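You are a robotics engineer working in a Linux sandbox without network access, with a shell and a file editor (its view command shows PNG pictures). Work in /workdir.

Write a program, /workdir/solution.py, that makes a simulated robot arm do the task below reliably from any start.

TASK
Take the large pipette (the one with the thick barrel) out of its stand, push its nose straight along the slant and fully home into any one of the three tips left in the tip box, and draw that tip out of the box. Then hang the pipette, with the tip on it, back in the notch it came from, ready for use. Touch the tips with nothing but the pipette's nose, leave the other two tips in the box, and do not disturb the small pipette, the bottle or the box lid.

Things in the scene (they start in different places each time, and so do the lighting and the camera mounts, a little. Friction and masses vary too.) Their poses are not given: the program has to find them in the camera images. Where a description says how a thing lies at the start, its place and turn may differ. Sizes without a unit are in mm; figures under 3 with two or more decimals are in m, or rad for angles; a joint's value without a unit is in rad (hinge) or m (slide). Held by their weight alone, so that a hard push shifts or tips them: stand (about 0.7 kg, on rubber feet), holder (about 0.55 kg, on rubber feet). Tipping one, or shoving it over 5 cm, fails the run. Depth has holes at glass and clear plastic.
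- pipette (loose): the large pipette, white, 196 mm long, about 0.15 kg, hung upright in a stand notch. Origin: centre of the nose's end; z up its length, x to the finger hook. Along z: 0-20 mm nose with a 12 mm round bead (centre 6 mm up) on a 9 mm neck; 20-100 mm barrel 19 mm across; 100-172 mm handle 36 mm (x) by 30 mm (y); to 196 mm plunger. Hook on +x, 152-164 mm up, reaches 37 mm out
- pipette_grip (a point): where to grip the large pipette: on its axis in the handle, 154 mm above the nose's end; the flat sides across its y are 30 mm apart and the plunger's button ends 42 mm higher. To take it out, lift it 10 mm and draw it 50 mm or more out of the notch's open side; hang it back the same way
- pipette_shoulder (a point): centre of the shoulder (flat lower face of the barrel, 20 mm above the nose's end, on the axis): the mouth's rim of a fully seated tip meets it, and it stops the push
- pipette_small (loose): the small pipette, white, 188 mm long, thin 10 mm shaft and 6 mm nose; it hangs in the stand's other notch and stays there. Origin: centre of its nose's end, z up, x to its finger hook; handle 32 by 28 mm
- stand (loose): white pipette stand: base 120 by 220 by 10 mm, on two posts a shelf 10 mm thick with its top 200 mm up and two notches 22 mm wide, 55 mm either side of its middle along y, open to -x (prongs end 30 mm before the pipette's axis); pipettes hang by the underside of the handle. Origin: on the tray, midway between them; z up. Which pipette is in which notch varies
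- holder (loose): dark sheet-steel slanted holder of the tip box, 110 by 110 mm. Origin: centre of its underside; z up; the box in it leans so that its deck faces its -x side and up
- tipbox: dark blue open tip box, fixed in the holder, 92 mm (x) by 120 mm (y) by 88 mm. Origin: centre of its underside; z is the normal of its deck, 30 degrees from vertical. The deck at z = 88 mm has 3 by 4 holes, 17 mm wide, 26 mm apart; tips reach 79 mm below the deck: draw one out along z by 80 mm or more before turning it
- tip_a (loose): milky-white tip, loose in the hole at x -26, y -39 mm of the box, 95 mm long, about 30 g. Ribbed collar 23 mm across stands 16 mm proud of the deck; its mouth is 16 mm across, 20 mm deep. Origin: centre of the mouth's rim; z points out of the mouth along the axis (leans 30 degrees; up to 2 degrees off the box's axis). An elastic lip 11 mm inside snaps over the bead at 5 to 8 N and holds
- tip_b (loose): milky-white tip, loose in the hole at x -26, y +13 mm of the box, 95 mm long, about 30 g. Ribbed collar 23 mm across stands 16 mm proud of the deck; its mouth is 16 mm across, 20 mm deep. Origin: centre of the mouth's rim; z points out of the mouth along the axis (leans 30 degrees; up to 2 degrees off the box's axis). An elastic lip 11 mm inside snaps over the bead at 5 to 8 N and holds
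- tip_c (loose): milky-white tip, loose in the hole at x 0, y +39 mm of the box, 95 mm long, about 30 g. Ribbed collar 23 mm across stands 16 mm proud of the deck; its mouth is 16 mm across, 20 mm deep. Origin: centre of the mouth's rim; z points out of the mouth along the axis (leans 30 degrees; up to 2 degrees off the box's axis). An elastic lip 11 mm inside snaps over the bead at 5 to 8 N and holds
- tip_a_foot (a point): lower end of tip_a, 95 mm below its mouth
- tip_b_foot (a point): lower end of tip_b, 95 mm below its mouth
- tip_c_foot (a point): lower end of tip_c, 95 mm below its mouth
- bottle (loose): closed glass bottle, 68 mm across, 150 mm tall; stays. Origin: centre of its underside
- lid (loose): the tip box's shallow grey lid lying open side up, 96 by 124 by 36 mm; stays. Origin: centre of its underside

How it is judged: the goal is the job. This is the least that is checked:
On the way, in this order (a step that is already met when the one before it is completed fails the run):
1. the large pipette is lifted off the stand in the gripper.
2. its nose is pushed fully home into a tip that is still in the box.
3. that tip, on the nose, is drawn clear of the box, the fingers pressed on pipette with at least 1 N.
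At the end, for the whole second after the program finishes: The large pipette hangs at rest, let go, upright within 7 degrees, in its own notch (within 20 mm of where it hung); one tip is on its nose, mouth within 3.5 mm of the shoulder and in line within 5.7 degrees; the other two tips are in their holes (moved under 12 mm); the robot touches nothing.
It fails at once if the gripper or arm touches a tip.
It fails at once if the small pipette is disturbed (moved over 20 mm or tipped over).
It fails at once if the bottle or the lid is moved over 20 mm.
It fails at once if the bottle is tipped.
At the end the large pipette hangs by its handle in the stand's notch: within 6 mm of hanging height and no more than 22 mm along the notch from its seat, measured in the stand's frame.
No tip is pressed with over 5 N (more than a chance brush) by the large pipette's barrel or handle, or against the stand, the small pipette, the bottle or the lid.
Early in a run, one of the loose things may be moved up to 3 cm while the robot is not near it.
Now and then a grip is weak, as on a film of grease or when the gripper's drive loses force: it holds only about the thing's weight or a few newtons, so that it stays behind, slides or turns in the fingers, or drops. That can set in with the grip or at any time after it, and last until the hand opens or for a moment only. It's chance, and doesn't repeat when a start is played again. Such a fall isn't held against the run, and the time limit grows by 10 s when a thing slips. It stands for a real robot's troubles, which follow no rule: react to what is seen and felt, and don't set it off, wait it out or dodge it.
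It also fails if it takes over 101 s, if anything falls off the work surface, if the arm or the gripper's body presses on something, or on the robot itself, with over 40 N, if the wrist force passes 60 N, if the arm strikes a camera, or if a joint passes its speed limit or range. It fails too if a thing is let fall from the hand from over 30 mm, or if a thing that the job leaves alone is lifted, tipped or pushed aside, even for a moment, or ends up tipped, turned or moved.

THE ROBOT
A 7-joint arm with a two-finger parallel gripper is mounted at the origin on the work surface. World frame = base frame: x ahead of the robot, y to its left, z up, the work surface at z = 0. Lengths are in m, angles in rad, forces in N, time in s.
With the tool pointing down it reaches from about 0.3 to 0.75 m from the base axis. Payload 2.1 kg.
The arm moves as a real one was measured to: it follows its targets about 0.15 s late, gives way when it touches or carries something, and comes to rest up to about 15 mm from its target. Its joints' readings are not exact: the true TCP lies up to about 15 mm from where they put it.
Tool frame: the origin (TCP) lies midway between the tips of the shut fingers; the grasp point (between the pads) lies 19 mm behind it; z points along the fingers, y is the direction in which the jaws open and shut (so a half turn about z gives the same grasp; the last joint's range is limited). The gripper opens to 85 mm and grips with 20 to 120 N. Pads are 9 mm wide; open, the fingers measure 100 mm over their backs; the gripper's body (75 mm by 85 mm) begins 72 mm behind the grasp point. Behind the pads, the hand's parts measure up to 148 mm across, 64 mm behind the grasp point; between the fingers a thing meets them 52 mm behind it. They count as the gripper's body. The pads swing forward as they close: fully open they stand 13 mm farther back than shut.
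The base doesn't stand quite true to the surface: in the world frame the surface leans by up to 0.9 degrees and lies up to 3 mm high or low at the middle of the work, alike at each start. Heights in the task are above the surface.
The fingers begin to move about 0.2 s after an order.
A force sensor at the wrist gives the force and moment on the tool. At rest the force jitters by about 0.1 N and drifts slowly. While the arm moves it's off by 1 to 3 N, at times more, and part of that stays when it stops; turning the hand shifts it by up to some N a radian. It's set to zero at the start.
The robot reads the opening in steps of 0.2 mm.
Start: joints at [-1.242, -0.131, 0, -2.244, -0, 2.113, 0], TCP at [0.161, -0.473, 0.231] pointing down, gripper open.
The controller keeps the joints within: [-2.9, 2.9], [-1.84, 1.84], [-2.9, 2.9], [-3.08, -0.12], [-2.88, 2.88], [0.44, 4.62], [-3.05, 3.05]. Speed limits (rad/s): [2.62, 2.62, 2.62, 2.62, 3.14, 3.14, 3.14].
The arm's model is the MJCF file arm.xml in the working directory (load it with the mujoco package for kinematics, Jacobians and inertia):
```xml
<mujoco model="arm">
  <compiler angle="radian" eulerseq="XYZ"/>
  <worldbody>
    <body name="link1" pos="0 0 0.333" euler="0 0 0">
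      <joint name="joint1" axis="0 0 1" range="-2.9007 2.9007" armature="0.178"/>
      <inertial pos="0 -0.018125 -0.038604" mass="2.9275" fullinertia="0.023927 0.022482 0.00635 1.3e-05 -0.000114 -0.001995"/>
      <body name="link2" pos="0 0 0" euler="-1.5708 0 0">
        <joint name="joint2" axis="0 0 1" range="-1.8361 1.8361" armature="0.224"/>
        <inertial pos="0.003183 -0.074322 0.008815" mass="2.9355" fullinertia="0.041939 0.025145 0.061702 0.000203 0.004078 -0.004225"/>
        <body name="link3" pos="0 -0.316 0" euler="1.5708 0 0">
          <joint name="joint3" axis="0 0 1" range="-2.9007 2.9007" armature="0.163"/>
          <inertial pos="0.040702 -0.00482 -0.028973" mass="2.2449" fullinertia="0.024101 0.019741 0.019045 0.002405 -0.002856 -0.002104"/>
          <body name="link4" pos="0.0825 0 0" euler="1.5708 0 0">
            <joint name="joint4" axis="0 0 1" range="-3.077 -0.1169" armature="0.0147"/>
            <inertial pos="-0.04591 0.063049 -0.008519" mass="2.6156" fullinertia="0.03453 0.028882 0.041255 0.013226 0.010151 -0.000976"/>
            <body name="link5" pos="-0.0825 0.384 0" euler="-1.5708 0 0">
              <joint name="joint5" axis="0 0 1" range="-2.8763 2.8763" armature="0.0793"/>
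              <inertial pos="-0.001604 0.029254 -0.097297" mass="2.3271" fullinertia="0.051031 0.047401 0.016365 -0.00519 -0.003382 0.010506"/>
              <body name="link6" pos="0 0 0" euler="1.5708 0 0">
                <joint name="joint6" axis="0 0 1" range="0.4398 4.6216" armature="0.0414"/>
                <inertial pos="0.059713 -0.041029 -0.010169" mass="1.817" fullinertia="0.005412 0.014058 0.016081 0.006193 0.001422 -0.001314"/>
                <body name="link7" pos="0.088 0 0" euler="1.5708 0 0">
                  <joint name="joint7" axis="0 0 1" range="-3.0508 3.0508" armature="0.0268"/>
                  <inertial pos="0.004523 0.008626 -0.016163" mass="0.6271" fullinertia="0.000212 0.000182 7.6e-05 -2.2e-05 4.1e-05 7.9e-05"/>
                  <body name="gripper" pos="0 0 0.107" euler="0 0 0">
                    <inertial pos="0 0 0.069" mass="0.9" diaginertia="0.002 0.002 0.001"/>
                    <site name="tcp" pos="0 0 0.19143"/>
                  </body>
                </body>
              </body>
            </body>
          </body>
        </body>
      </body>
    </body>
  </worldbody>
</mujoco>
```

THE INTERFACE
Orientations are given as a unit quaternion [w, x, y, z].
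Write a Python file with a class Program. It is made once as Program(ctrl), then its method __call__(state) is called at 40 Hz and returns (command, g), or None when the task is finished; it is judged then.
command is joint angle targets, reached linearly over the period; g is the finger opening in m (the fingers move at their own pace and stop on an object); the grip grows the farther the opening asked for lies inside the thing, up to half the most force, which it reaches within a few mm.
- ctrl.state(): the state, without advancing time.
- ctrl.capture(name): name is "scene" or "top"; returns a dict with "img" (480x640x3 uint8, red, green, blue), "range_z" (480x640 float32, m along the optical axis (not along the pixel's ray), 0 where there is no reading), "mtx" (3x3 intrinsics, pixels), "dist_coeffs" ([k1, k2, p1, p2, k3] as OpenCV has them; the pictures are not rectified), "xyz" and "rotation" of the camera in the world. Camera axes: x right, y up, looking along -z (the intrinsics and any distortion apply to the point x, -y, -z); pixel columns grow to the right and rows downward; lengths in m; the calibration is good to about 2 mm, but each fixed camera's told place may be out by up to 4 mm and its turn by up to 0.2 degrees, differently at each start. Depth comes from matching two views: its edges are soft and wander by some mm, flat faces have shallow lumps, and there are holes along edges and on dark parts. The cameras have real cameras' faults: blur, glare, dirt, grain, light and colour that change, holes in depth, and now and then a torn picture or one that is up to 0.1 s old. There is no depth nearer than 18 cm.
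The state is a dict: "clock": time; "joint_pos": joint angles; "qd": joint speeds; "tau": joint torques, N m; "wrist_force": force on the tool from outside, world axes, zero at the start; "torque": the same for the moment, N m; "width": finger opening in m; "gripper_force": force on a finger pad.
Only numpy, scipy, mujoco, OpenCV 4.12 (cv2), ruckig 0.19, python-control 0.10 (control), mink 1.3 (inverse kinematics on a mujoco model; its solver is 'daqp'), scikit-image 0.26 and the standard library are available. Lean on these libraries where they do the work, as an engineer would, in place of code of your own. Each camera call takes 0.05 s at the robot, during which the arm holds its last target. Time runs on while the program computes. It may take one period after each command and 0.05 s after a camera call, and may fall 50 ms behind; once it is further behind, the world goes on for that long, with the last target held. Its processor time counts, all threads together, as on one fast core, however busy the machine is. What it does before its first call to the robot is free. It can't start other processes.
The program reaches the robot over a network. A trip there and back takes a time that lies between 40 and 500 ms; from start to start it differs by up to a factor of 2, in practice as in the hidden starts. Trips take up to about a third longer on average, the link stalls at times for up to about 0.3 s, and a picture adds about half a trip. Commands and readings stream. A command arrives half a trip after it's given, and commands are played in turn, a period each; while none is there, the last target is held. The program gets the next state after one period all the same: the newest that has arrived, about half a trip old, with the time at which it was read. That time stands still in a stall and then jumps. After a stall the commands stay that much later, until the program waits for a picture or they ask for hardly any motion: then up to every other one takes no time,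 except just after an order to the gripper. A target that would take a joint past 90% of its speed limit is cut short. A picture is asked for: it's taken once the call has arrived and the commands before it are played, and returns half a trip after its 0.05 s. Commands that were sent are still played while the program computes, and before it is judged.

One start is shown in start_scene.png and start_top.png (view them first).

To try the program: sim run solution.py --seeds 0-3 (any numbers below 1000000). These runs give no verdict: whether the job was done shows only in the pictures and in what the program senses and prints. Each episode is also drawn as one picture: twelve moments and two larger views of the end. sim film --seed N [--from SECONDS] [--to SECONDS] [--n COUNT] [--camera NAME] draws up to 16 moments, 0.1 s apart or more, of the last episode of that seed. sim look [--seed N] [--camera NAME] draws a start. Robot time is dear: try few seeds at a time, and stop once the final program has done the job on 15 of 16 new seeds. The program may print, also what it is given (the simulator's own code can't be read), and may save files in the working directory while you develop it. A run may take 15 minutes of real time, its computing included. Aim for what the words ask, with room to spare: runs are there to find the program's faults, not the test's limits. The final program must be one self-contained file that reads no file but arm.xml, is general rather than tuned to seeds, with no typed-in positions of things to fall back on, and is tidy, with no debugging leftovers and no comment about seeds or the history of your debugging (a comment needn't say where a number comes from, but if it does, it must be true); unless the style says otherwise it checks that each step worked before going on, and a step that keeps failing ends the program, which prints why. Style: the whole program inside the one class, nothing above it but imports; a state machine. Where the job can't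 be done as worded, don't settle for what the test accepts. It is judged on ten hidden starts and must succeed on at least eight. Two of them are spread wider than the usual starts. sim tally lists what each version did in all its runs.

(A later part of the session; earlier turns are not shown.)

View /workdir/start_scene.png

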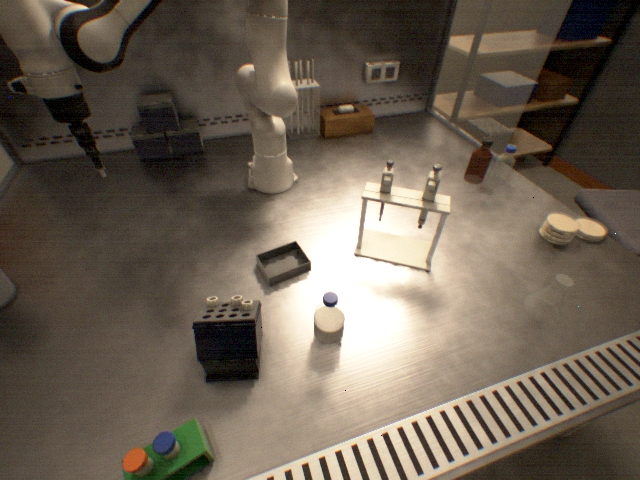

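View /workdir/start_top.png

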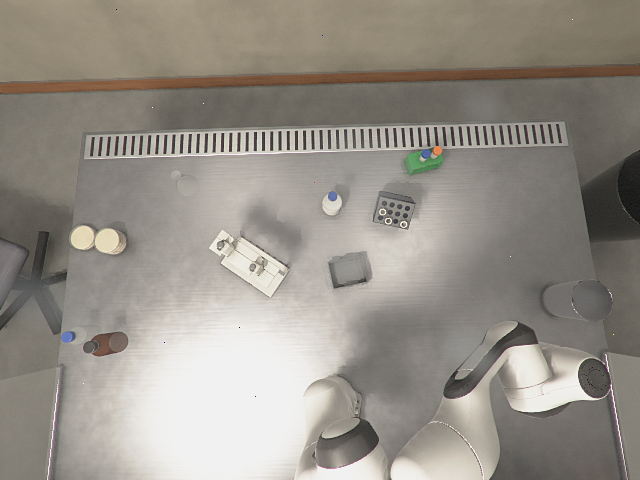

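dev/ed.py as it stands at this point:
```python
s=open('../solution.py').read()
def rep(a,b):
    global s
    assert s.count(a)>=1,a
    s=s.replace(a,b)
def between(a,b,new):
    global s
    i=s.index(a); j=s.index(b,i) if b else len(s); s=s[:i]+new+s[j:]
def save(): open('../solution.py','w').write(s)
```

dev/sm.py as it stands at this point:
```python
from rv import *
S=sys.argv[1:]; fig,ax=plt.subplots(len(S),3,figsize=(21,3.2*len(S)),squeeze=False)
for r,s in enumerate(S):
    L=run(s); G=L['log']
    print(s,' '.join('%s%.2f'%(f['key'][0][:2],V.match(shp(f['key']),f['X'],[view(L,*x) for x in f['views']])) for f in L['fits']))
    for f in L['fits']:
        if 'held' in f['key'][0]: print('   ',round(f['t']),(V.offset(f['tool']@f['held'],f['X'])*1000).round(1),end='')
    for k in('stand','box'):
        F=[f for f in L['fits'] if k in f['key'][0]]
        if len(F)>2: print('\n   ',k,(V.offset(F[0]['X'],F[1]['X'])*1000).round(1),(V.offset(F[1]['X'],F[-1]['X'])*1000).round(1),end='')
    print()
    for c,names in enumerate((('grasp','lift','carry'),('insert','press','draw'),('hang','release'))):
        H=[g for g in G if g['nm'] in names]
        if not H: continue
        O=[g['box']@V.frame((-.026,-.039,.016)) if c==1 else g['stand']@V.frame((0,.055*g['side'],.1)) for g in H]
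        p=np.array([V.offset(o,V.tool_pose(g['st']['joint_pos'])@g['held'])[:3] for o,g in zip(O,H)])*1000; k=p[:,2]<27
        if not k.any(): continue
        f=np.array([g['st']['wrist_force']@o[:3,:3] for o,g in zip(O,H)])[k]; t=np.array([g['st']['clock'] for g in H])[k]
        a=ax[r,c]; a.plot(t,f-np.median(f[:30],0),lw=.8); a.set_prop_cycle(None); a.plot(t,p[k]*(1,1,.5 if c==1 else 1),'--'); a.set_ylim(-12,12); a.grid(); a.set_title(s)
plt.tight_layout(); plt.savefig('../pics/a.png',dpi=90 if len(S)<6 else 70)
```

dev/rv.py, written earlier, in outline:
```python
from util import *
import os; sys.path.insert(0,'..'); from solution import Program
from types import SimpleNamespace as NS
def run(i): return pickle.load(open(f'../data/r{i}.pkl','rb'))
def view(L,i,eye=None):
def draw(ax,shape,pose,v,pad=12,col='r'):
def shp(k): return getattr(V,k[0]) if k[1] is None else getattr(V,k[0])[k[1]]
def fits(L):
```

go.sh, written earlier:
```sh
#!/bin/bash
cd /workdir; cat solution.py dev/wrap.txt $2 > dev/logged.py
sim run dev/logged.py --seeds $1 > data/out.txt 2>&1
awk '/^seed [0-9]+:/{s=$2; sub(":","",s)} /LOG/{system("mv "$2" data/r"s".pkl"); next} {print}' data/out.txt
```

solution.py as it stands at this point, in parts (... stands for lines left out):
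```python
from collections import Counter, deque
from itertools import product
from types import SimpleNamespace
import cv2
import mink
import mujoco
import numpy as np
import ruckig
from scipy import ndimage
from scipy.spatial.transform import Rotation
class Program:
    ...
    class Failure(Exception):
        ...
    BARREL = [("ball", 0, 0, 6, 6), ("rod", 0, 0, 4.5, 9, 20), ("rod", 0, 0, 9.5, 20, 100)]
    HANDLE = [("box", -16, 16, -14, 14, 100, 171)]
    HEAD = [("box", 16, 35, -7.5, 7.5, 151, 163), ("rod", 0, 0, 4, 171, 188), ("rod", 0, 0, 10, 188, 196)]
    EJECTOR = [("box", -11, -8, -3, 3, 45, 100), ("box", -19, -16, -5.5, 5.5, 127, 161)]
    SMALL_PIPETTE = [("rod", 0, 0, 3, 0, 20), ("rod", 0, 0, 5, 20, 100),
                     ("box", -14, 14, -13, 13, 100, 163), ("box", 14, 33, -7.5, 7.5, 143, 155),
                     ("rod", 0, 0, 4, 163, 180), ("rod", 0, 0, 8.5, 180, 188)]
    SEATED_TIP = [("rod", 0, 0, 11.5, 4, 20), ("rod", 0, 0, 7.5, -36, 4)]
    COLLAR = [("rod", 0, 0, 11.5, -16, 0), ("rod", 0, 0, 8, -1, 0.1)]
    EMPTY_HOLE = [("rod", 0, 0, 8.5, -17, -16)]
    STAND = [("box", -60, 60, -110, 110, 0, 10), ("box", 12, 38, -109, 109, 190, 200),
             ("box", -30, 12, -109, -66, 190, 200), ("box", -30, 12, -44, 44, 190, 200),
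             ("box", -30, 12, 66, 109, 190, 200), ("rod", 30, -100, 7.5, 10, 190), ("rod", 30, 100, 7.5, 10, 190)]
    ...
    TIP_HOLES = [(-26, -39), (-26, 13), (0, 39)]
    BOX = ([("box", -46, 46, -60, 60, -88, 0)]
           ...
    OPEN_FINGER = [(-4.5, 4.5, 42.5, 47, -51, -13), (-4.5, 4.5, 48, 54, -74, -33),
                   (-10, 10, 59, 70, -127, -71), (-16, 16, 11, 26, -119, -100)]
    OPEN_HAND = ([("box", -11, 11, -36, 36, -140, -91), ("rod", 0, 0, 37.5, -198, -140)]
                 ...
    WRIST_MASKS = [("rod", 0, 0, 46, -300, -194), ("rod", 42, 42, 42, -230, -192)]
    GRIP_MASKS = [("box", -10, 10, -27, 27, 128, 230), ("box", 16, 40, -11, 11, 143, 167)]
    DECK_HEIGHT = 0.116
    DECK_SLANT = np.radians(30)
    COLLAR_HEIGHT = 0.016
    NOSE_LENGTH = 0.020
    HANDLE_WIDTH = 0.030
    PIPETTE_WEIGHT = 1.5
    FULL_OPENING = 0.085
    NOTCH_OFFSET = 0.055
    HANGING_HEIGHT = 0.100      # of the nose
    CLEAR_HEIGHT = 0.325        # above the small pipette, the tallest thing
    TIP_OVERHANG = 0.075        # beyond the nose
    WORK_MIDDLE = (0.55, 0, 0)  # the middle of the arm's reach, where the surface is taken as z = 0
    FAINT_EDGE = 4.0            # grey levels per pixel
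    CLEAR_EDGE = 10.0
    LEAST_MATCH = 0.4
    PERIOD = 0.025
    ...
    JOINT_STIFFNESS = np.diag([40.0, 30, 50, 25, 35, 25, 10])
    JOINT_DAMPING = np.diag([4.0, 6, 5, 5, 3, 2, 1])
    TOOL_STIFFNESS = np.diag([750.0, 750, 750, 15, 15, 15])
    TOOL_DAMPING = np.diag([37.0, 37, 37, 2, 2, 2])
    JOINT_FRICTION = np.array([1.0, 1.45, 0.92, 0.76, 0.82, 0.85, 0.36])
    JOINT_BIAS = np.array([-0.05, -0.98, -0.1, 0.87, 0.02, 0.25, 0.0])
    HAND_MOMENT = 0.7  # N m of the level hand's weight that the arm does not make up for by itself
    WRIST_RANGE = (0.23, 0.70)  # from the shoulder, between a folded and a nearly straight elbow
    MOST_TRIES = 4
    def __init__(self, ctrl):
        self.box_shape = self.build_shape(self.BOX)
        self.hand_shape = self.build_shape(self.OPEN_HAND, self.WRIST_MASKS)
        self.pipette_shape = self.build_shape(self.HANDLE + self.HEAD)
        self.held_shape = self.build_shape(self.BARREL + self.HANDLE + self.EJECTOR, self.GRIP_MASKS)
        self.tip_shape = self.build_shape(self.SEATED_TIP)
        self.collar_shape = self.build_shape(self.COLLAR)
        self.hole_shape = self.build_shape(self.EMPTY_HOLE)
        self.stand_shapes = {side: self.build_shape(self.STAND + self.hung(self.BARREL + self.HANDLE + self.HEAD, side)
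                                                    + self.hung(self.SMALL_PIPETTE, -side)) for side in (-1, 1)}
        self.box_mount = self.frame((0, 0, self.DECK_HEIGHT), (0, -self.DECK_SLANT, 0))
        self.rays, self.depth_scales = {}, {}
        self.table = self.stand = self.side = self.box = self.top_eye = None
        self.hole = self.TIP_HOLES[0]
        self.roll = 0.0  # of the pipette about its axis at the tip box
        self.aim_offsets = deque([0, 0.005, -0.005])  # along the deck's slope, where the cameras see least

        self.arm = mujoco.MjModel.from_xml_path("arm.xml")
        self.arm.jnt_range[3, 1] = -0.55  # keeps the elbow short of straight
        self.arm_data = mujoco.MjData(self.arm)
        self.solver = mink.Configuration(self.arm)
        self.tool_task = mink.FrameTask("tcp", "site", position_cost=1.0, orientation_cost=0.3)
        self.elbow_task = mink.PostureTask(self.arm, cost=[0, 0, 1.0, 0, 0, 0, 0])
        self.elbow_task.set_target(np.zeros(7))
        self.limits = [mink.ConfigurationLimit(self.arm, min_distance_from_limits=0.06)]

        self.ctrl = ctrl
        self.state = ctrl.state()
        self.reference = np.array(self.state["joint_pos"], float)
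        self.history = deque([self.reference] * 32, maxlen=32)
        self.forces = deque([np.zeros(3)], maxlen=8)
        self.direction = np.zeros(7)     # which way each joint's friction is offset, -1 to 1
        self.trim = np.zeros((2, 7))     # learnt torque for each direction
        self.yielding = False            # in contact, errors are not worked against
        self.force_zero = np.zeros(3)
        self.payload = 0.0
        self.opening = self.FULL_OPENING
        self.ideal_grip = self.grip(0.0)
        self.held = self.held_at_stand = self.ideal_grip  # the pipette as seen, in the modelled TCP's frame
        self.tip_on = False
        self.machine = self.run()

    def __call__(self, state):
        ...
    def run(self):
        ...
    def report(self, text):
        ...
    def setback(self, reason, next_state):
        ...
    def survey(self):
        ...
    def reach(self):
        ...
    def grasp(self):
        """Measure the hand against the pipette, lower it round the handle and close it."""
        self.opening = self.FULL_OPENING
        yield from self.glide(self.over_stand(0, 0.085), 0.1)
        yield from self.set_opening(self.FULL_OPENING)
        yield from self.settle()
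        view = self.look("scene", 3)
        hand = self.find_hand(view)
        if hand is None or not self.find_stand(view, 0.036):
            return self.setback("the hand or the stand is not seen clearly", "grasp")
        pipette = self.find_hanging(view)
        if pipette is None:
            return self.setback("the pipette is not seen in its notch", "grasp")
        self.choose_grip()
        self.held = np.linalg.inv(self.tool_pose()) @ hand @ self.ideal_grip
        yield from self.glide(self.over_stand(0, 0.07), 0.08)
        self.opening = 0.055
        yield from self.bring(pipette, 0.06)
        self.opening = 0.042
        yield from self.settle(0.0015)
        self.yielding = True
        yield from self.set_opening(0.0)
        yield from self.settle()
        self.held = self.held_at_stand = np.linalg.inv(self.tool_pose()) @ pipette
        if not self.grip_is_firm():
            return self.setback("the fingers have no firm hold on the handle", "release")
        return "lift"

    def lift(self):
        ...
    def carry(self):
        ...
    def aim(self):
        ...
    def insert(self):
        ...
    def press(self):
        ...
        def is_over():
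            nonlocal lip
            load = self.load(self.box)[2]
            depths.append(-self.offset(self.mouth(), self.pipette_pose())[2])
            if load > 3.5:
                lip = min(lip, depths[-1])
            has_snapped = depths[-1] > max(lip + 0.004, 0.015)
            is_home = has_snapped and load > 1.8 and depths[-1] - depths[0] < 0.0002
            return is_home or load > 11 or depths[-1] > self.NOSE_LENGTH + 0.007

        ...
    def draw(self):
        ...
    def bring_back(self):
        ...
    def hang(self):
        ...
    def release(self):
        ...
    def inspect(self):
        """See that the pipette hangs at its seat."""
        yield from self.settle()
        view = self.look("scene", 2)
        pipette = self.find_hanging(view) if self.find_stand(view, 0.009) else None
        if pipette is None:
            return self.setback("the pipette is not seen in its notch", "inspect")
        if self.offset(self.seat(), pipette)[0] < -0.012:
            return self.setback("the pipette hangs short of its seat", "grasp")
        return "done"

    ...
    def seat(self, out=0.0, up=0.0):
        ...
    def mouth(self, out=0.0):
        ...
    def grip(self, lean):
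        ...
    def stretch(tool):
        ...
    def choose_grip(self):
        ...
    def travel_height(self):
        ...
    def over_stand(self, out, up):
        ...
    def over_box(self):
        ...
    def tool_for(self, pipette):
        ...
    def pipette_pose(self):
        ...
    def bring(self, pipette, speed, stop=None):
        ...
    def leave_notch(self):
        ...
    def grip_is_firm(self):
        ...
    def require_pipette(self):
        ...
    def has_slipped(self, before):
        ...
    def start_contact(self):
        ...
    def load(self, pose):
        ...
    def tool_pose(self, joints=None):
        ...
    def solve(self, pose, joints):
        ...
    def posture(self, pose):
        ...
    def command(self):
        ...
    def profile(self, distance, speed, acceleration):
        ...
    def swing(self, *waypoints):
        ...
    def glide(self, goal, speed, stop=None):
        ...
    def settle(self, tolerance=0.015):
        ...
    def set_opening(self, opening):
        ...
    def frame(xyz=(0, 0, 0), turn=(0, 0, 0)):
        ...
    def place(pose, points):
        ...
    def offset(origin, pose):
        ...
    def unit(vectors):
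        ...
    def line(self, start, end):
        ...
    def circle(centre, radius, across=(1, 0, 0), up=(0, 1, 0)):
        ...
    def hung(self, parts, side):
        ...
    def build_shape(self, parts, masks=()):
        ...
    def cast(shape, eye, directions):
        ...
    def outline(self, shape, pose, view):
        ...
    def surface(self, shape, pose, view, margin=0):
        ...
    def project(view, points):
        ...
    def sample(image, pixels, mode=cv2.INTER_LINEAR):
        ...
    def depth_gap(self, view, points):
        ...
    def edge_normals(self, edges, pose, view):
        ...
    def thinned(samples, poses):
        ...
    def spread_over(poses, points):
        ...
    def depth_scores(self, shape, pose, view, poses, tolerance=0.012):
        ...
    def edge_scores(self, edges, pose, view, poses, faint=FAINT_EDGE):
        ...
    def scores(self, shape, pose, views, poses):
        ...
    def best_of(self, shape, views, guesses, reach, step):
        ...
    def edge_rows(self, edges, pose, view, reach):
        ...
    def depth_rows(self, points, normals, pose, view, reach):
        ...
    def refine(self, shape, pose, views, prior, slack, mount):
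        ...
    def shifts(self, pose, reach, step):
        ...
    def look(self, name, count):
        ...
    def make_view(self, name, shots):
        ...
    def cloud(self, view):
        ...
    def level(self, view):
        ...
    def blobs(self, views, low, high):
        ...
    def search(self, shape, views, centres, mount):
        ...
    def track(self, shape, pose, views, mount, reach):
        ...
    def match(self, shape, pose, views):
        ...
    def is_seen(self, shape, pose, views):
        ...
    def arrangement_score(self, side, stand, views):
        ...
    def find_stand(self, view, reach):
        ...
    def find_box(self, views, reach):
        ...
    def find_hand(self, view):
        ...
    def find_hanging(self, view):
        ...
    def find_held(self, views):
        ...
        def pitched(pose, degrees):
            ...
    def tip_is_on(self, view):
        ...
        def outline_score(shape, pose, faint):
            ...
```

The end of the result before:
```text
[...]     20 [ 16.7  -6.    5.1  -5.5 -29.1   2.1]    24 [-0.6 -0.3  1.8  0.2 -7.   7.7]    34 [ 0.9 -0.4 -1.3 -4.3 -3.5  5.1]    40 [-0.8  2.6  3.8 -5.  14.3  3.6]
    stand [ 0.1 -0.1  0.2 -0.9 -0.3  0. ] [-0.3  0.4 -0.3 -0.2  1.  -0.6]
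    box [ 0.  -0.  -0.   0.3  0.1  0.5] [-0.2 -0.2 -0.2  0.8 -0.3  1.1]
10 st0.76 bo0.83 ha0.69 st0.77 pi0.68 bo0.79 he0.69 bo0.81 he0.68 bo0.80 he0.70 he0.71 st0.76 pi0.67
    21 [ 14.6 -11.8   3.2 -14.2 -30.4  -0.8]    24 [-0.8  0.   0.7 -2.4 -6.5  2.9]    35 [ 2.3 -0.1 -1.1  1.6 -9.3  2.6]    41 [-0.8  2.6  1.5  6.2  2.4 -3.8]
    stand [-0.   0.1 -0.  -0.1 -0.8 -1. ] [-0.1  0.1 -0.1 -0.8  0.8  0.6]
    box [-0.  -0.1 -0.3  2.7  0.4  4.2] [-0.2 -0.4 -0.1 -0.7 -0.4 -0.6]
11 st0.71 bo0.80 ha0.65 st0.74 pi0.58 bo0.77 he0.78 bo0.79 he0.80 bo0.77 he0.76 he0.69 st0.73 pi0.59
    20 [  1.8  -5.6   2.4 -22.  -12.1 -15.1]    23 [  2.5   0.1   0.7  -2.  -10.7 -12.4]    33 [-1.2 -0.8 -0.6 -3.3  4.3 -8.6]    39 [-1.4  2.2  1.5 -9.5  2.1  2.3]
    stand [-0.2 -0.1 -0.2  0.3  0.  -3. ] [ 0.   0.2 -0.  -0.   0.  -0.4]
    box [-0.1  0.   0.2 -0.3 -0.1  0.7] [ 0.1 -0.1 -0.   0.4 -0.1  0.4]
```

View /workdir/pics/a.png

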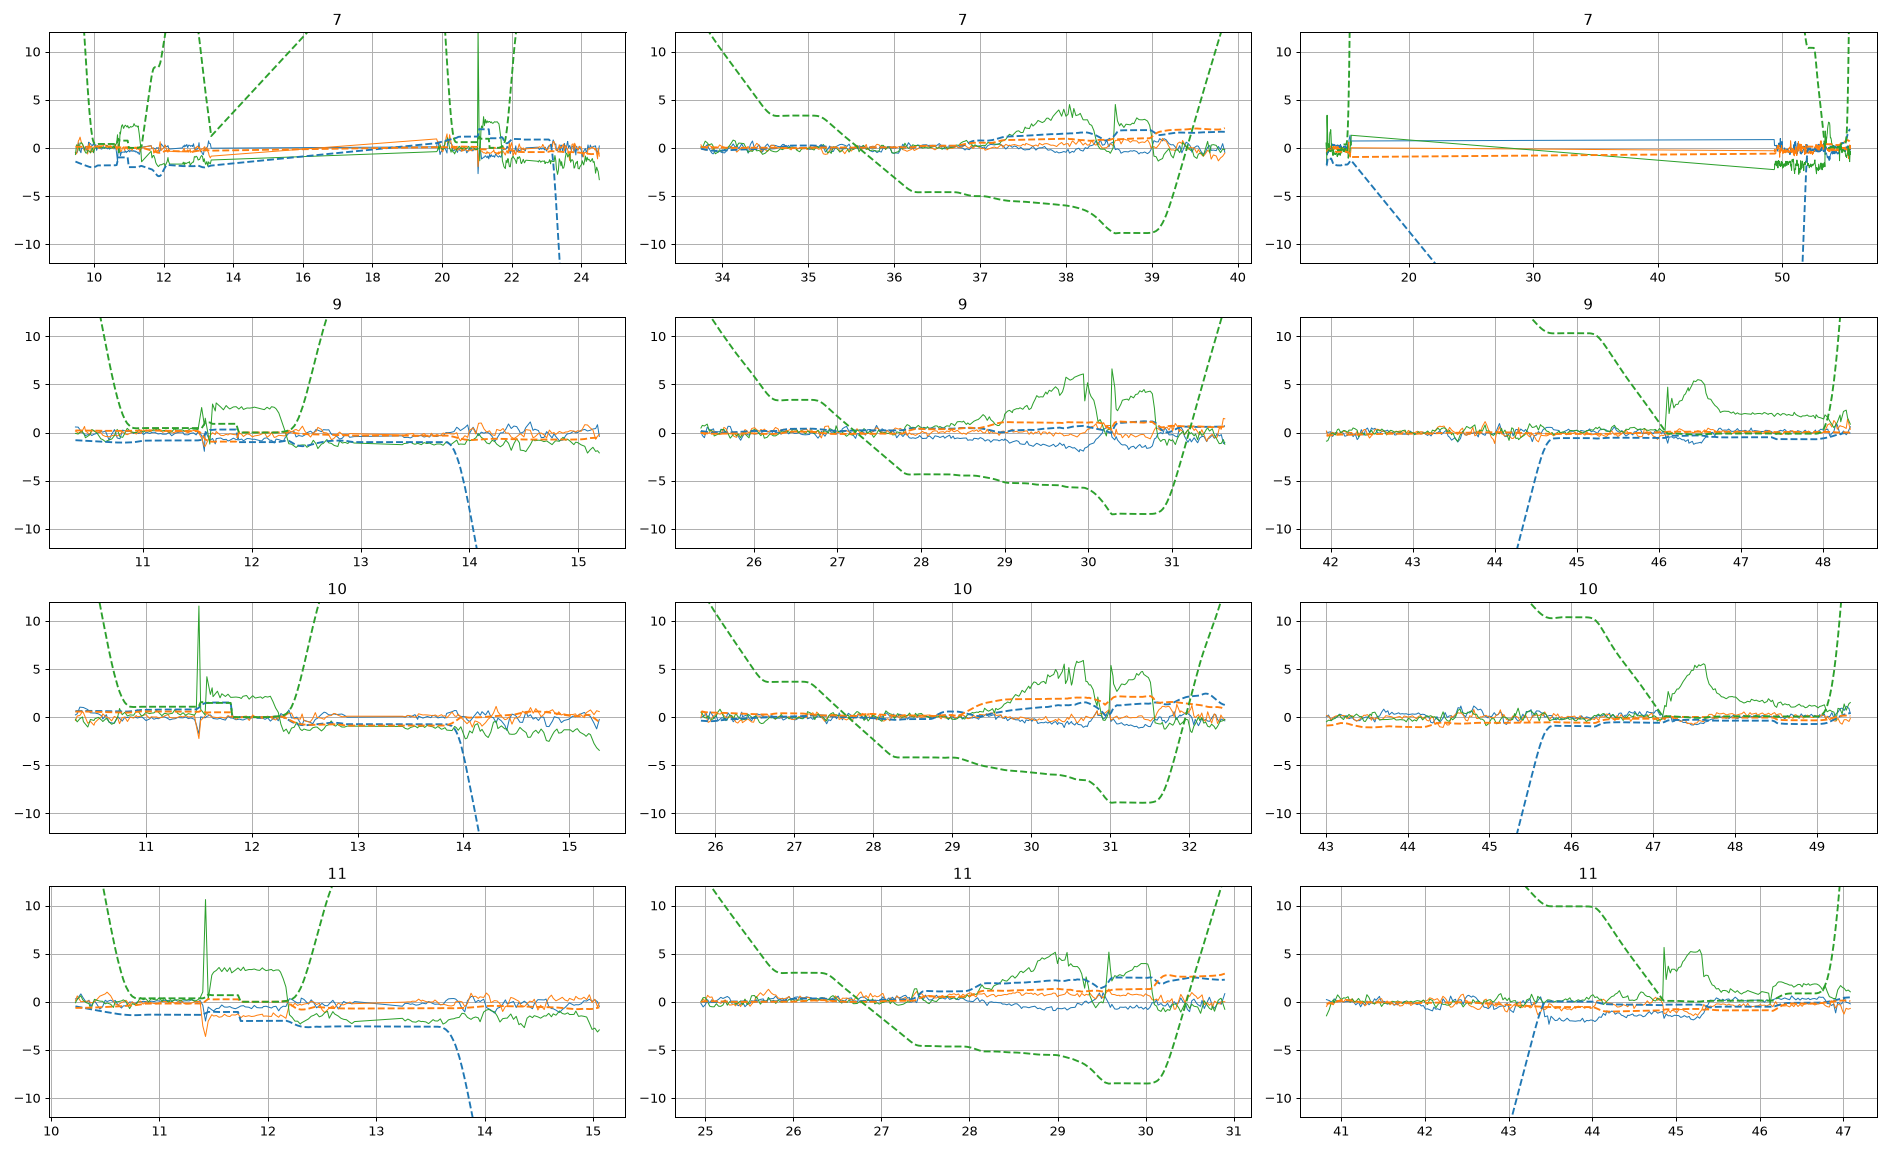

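```bash
cd /workdir/dev; python - <<'E'
from ed import *
rep("lip + 0.004, 0.015","lip + 0.004, 0.014")
rep('''        pipette = self.find_hanging(view)
        if pipette is None:
            return self.setback("the pipette is not seen in its notch", "grasp")
''','''        this, other = (self.arrangement_score(side, self.stand, [view]) for side in (self.side, -self.side))
        if self.held_at_stand is None and other > this:
            self.side = -self.side
            return self.setback("the large pipette is in the other notch", "grasp")
        pipette = self.find_hanging(view)
        if pipette is None:
            return self.setback("the pipette is not seen in its notch", "grasp")
''')
rep("self.held = self.held_at_stand = self.ideal_grip  # the pipette as seen, in the modelled TCP's frame","self.held = self.ideal_grip      # the pipette as seen, in the modelled TCP's frame\n        self.held_at_stand = None        # the same when it was gripped")
save()
E
sed -i "s/('insert',.0298,9999)/('insert',.03053,9999)/; s/('bring_back',.0302,2)/('bring_back',.0312,3)/; s/('aim',.0301,2)/('aim',.0312,3)/" weak.txt
./go.sh 9,10,11 dev/weak.txt; python sm.py 9 10 11
cat > t11.py <<'E'
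from rv import *
rng=np.random.default_rng(0)
for s in (0,1,2,3,5,6,7,8):
    L=run(s); out=[]
    for k in('stand','box'):
        f=[f for f in L['fits'] if k in f['key'][0]][1]; e=[]
        for n in range(8):
            vs=[view(L,x[0]) for x in f['views']]; a=rng.uniform(0,7); X=f['X'].copy(); X[:3,:3]=V.frame(turn=(0,0,rng.uniform(-.2,.2)))[:3,:3]@X[:3,:3]; X[:2,3]+=.03*np.array([np.cos(a),np.sin(a)]); setattr(V,k,X)
            ok=V.find_stand(vs[0],.036) if k=='stand' else V.find_box(vs,.036); e.append(np.linalg.norm(V.offset(f['X'],getattr(V,k))[:3])*1000)
        out.append(np.round(e,1))
        if k=='stand': out.append(round(V.arrangement_score(V.side,f['X'],vs)-V.arrangement_score(-V.side,f['X'],vs),2))
    print(s,*out)
E
OMP_NUM_THREADS=1 python t11.py
```

View /workdir/pics/a.png

```text
seed 9: ran (45.68 s, 4.38 s of it while the program computed)
  peaks (forces smoothed over 0.04 s; joint_speed as a share of its limit): {'wrist_N': 5.31, 'joint_speed': 0.64}
  printed:
      0.0 s  survey
      1.5 s  reach
      5.7 s  grasp
     11.9 s  lift
     13.3 s  carry
     17.9 s  aim
     23.8 s  insert
    real force 7.084204318234697 0.030576
    real force 6.883373596938327 0.030576
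     28.1 s  press
    real force 0.4805227307497262 0.030576
    real force 0.43225470051311277 0.030576
     33.2 s  draw
    real force 0.0 0.030576
     37.1 s    the tip box or the pipette is not seen clearly
     37.1 s  draw
     39.4 s    the tip box or the pipette is not seen clearly
     39.4 s  draw
     41.6 s    the tip box or the pipette is not seen clearly
     41.6 s  draw
    real force 0.0 0.030576
     43.8 s    the tip box or the pipette is not seen clearly
     43.8 s  stopped: 'draw' has been tried 4 times
seed 10: ran (51.98 s, 3.55 s of it while the program computed)
  peaks (forces smoothed over 0.04 s; joint_speed as a share of its limit): {'wrist_N': 4.06, 'joint_speed': 0.64}
  printed:
      0.0 s  survey
      1.6 s  reach
      5.7 s  grasp
     11.9 s  lift
     13.5 s  carry
     18.4 s  aim
     24.3 s  insert
     28.4 s  press
     30.8 s  draw
     34.6 s  bring back
     38.7 s  hang
     40.9 s    the pipette has moved in the fingers
     46.6 s  release
     49.3 s  inspect
     50.4 s  done: the pipette hangs in its notch with a tip on
seed 11: ran (49.78 s, 3.46 s of it while the program computed)
  peaks (forces smoothed over 0.04 s; joint_speed as a share of its limit): {'wrist_N': 5.31, 'joint_speed': 0.52}
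  printed:
      0.0 s  survey
      1.5 s  reach
      5.6 s  grasp
     11.8 s  lift
     13.3 s  carry
     17.6 s  aim
     23.3 s  insert
     27.5 s  press
     29.6 s  draw
     33.2 s  bring back
     36.7 s  hang
     44.4 s  release
     47.1 s  inspect
     48.2 s  done: the pipette hangs in its notch with a tip on
seed 9 drawn, picture: /workdir/pics/film_29_9.png
seed 10 drawn, picture: /workdir/pics/film_29_10.png
seed 11 drawn, picture: /workdir/pics/film_29_11.png
3 run
9 st0.72 bo0.82 ha0.65 st0.72 pi0.64 bo0.78 he0.71 bo0.80 he0.68 bo0.81 he0.33 bo0.82 he0.35 bo0.80 he0.34 bo0.81 he0.39
    20 [ 16.9  -6.5   5.3  -7.9 -27.    1.6]    24 [  1.1   0.5   9.4   1.4 -10.3   0.4]    37 [ 10.8  22.8  20.1  -2.1 -16.3  -4.2]    39 [  25.1   19.6   38.1  -15.7 -137.6    2.2]    42 [  25.1  -13.2   36.9   14.9 -169.9   11.2]    44 [  54.6   23.6   42.2  -10.1 -321.1   -5.8]
    box [-0.   0.  -0.1 -0.5  0.1 -1.1] [-0.1 -0.1 -0.   1.7 -0.2  2.6]
10 st0.76 bo0.83 ha0.70 st0.77 pi0.67 bo0.80 he0.68 bo0.81 he0.71 bo0.79 he0.69 he0.72 st0.76 pi0.69
    21 [ 14.1 -12.    3.8 -15.8 -28.1  -0.5]    24 [  1.    1.5   0.5   8.1 -17.4   8.1]    35 [  2.1  -0.   -1.1   2.9 -10.4   2.1]    41 [ 12.2   4.9 -14.2  10.1 -12.3  -0.2]
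    stand [ 0.   0.1  0.  -0.  -1.  -2.1] [-0.1  0.1 -0.  -0.6  0.8  1.2]
    box [-0.3 -0.1 -0.1  1.6  0.2  2.3] [ 0.5 -0.   0.2  0.6 -0.1  1.4]
11 st0.67 bo0.80 ha0.65 st0.74 pi0.58 bo0.76 he0.73 bo0.79 he0.77 bo0.77 he0.74 he0.67 st0.73 pi0.61
    20 [  5.9  -5.7  -1.2 -21.  -23.7 -12.9]    23 [  2.9   0.2   1.3  -2.  -14.4  -9.8]    33 [-2.  -0.9 -1.  -4.   4.9 -8.9]    39 [  2.9   1.9  -2.  -12.9  -5.6   2.5]
    stand [-0.1 -0.  -0.2  0.5 -0.  -2.2] [ 0.1  0.2  0.  -0.3 -0.1 -0.8]
    box [-0.1 -0.1 -0.  -1.5 -0.3 -1.9] [ 0.  -0.1  0.2  1.3  0.1  2.3]
0 [0.  0.1 0.  0.1 0.  0.1 0.1 0. ] 0.81 [0.  0.1 0.  0.  0.  0.1 0.1 0.1]
1 [0.1 0.1 0.3 0.1 0.1 0.2 0.2 0.2] 0.58 [0. 0. 0. 0. 0. 0. 0. 0.]
2 [0.  0.2 0.1 0.2 0.  0.1 0.3 0. ] 0.71 [0. 0. 0. 0. 0. 0. 0. 0.]
3 [0.1 0.1 0.  0.2 0.  0.  0.1 0.2] 0.61 [0. 0. 0. 0. 0. 0. 0. 0.]
5 [0.  0.1 0.  0.2 0.  0.  0.  0. ] 0.92 [0.  0.1 0.  0.  0.  0.  0.  0.1]
6 [0.1 0.1 0.1 0.1 0.1 0.1 0.1 0.1] 0.87 [0.  0.  0.1 0.1 0.  0.1 0.  0. ]
7 [0.  0.2 0.3 0.1 0.1 0.  0.2 0.2] 0.7 [0.1 0.1 0.1 0.  0.1 0.  0.1 0. ]
8 [0.3 0.1 0.  0.1 0.3 0.2 0.1 0.1] 0.45 [0. 0. 0. 0. 0. 0. 0. 0.]
```

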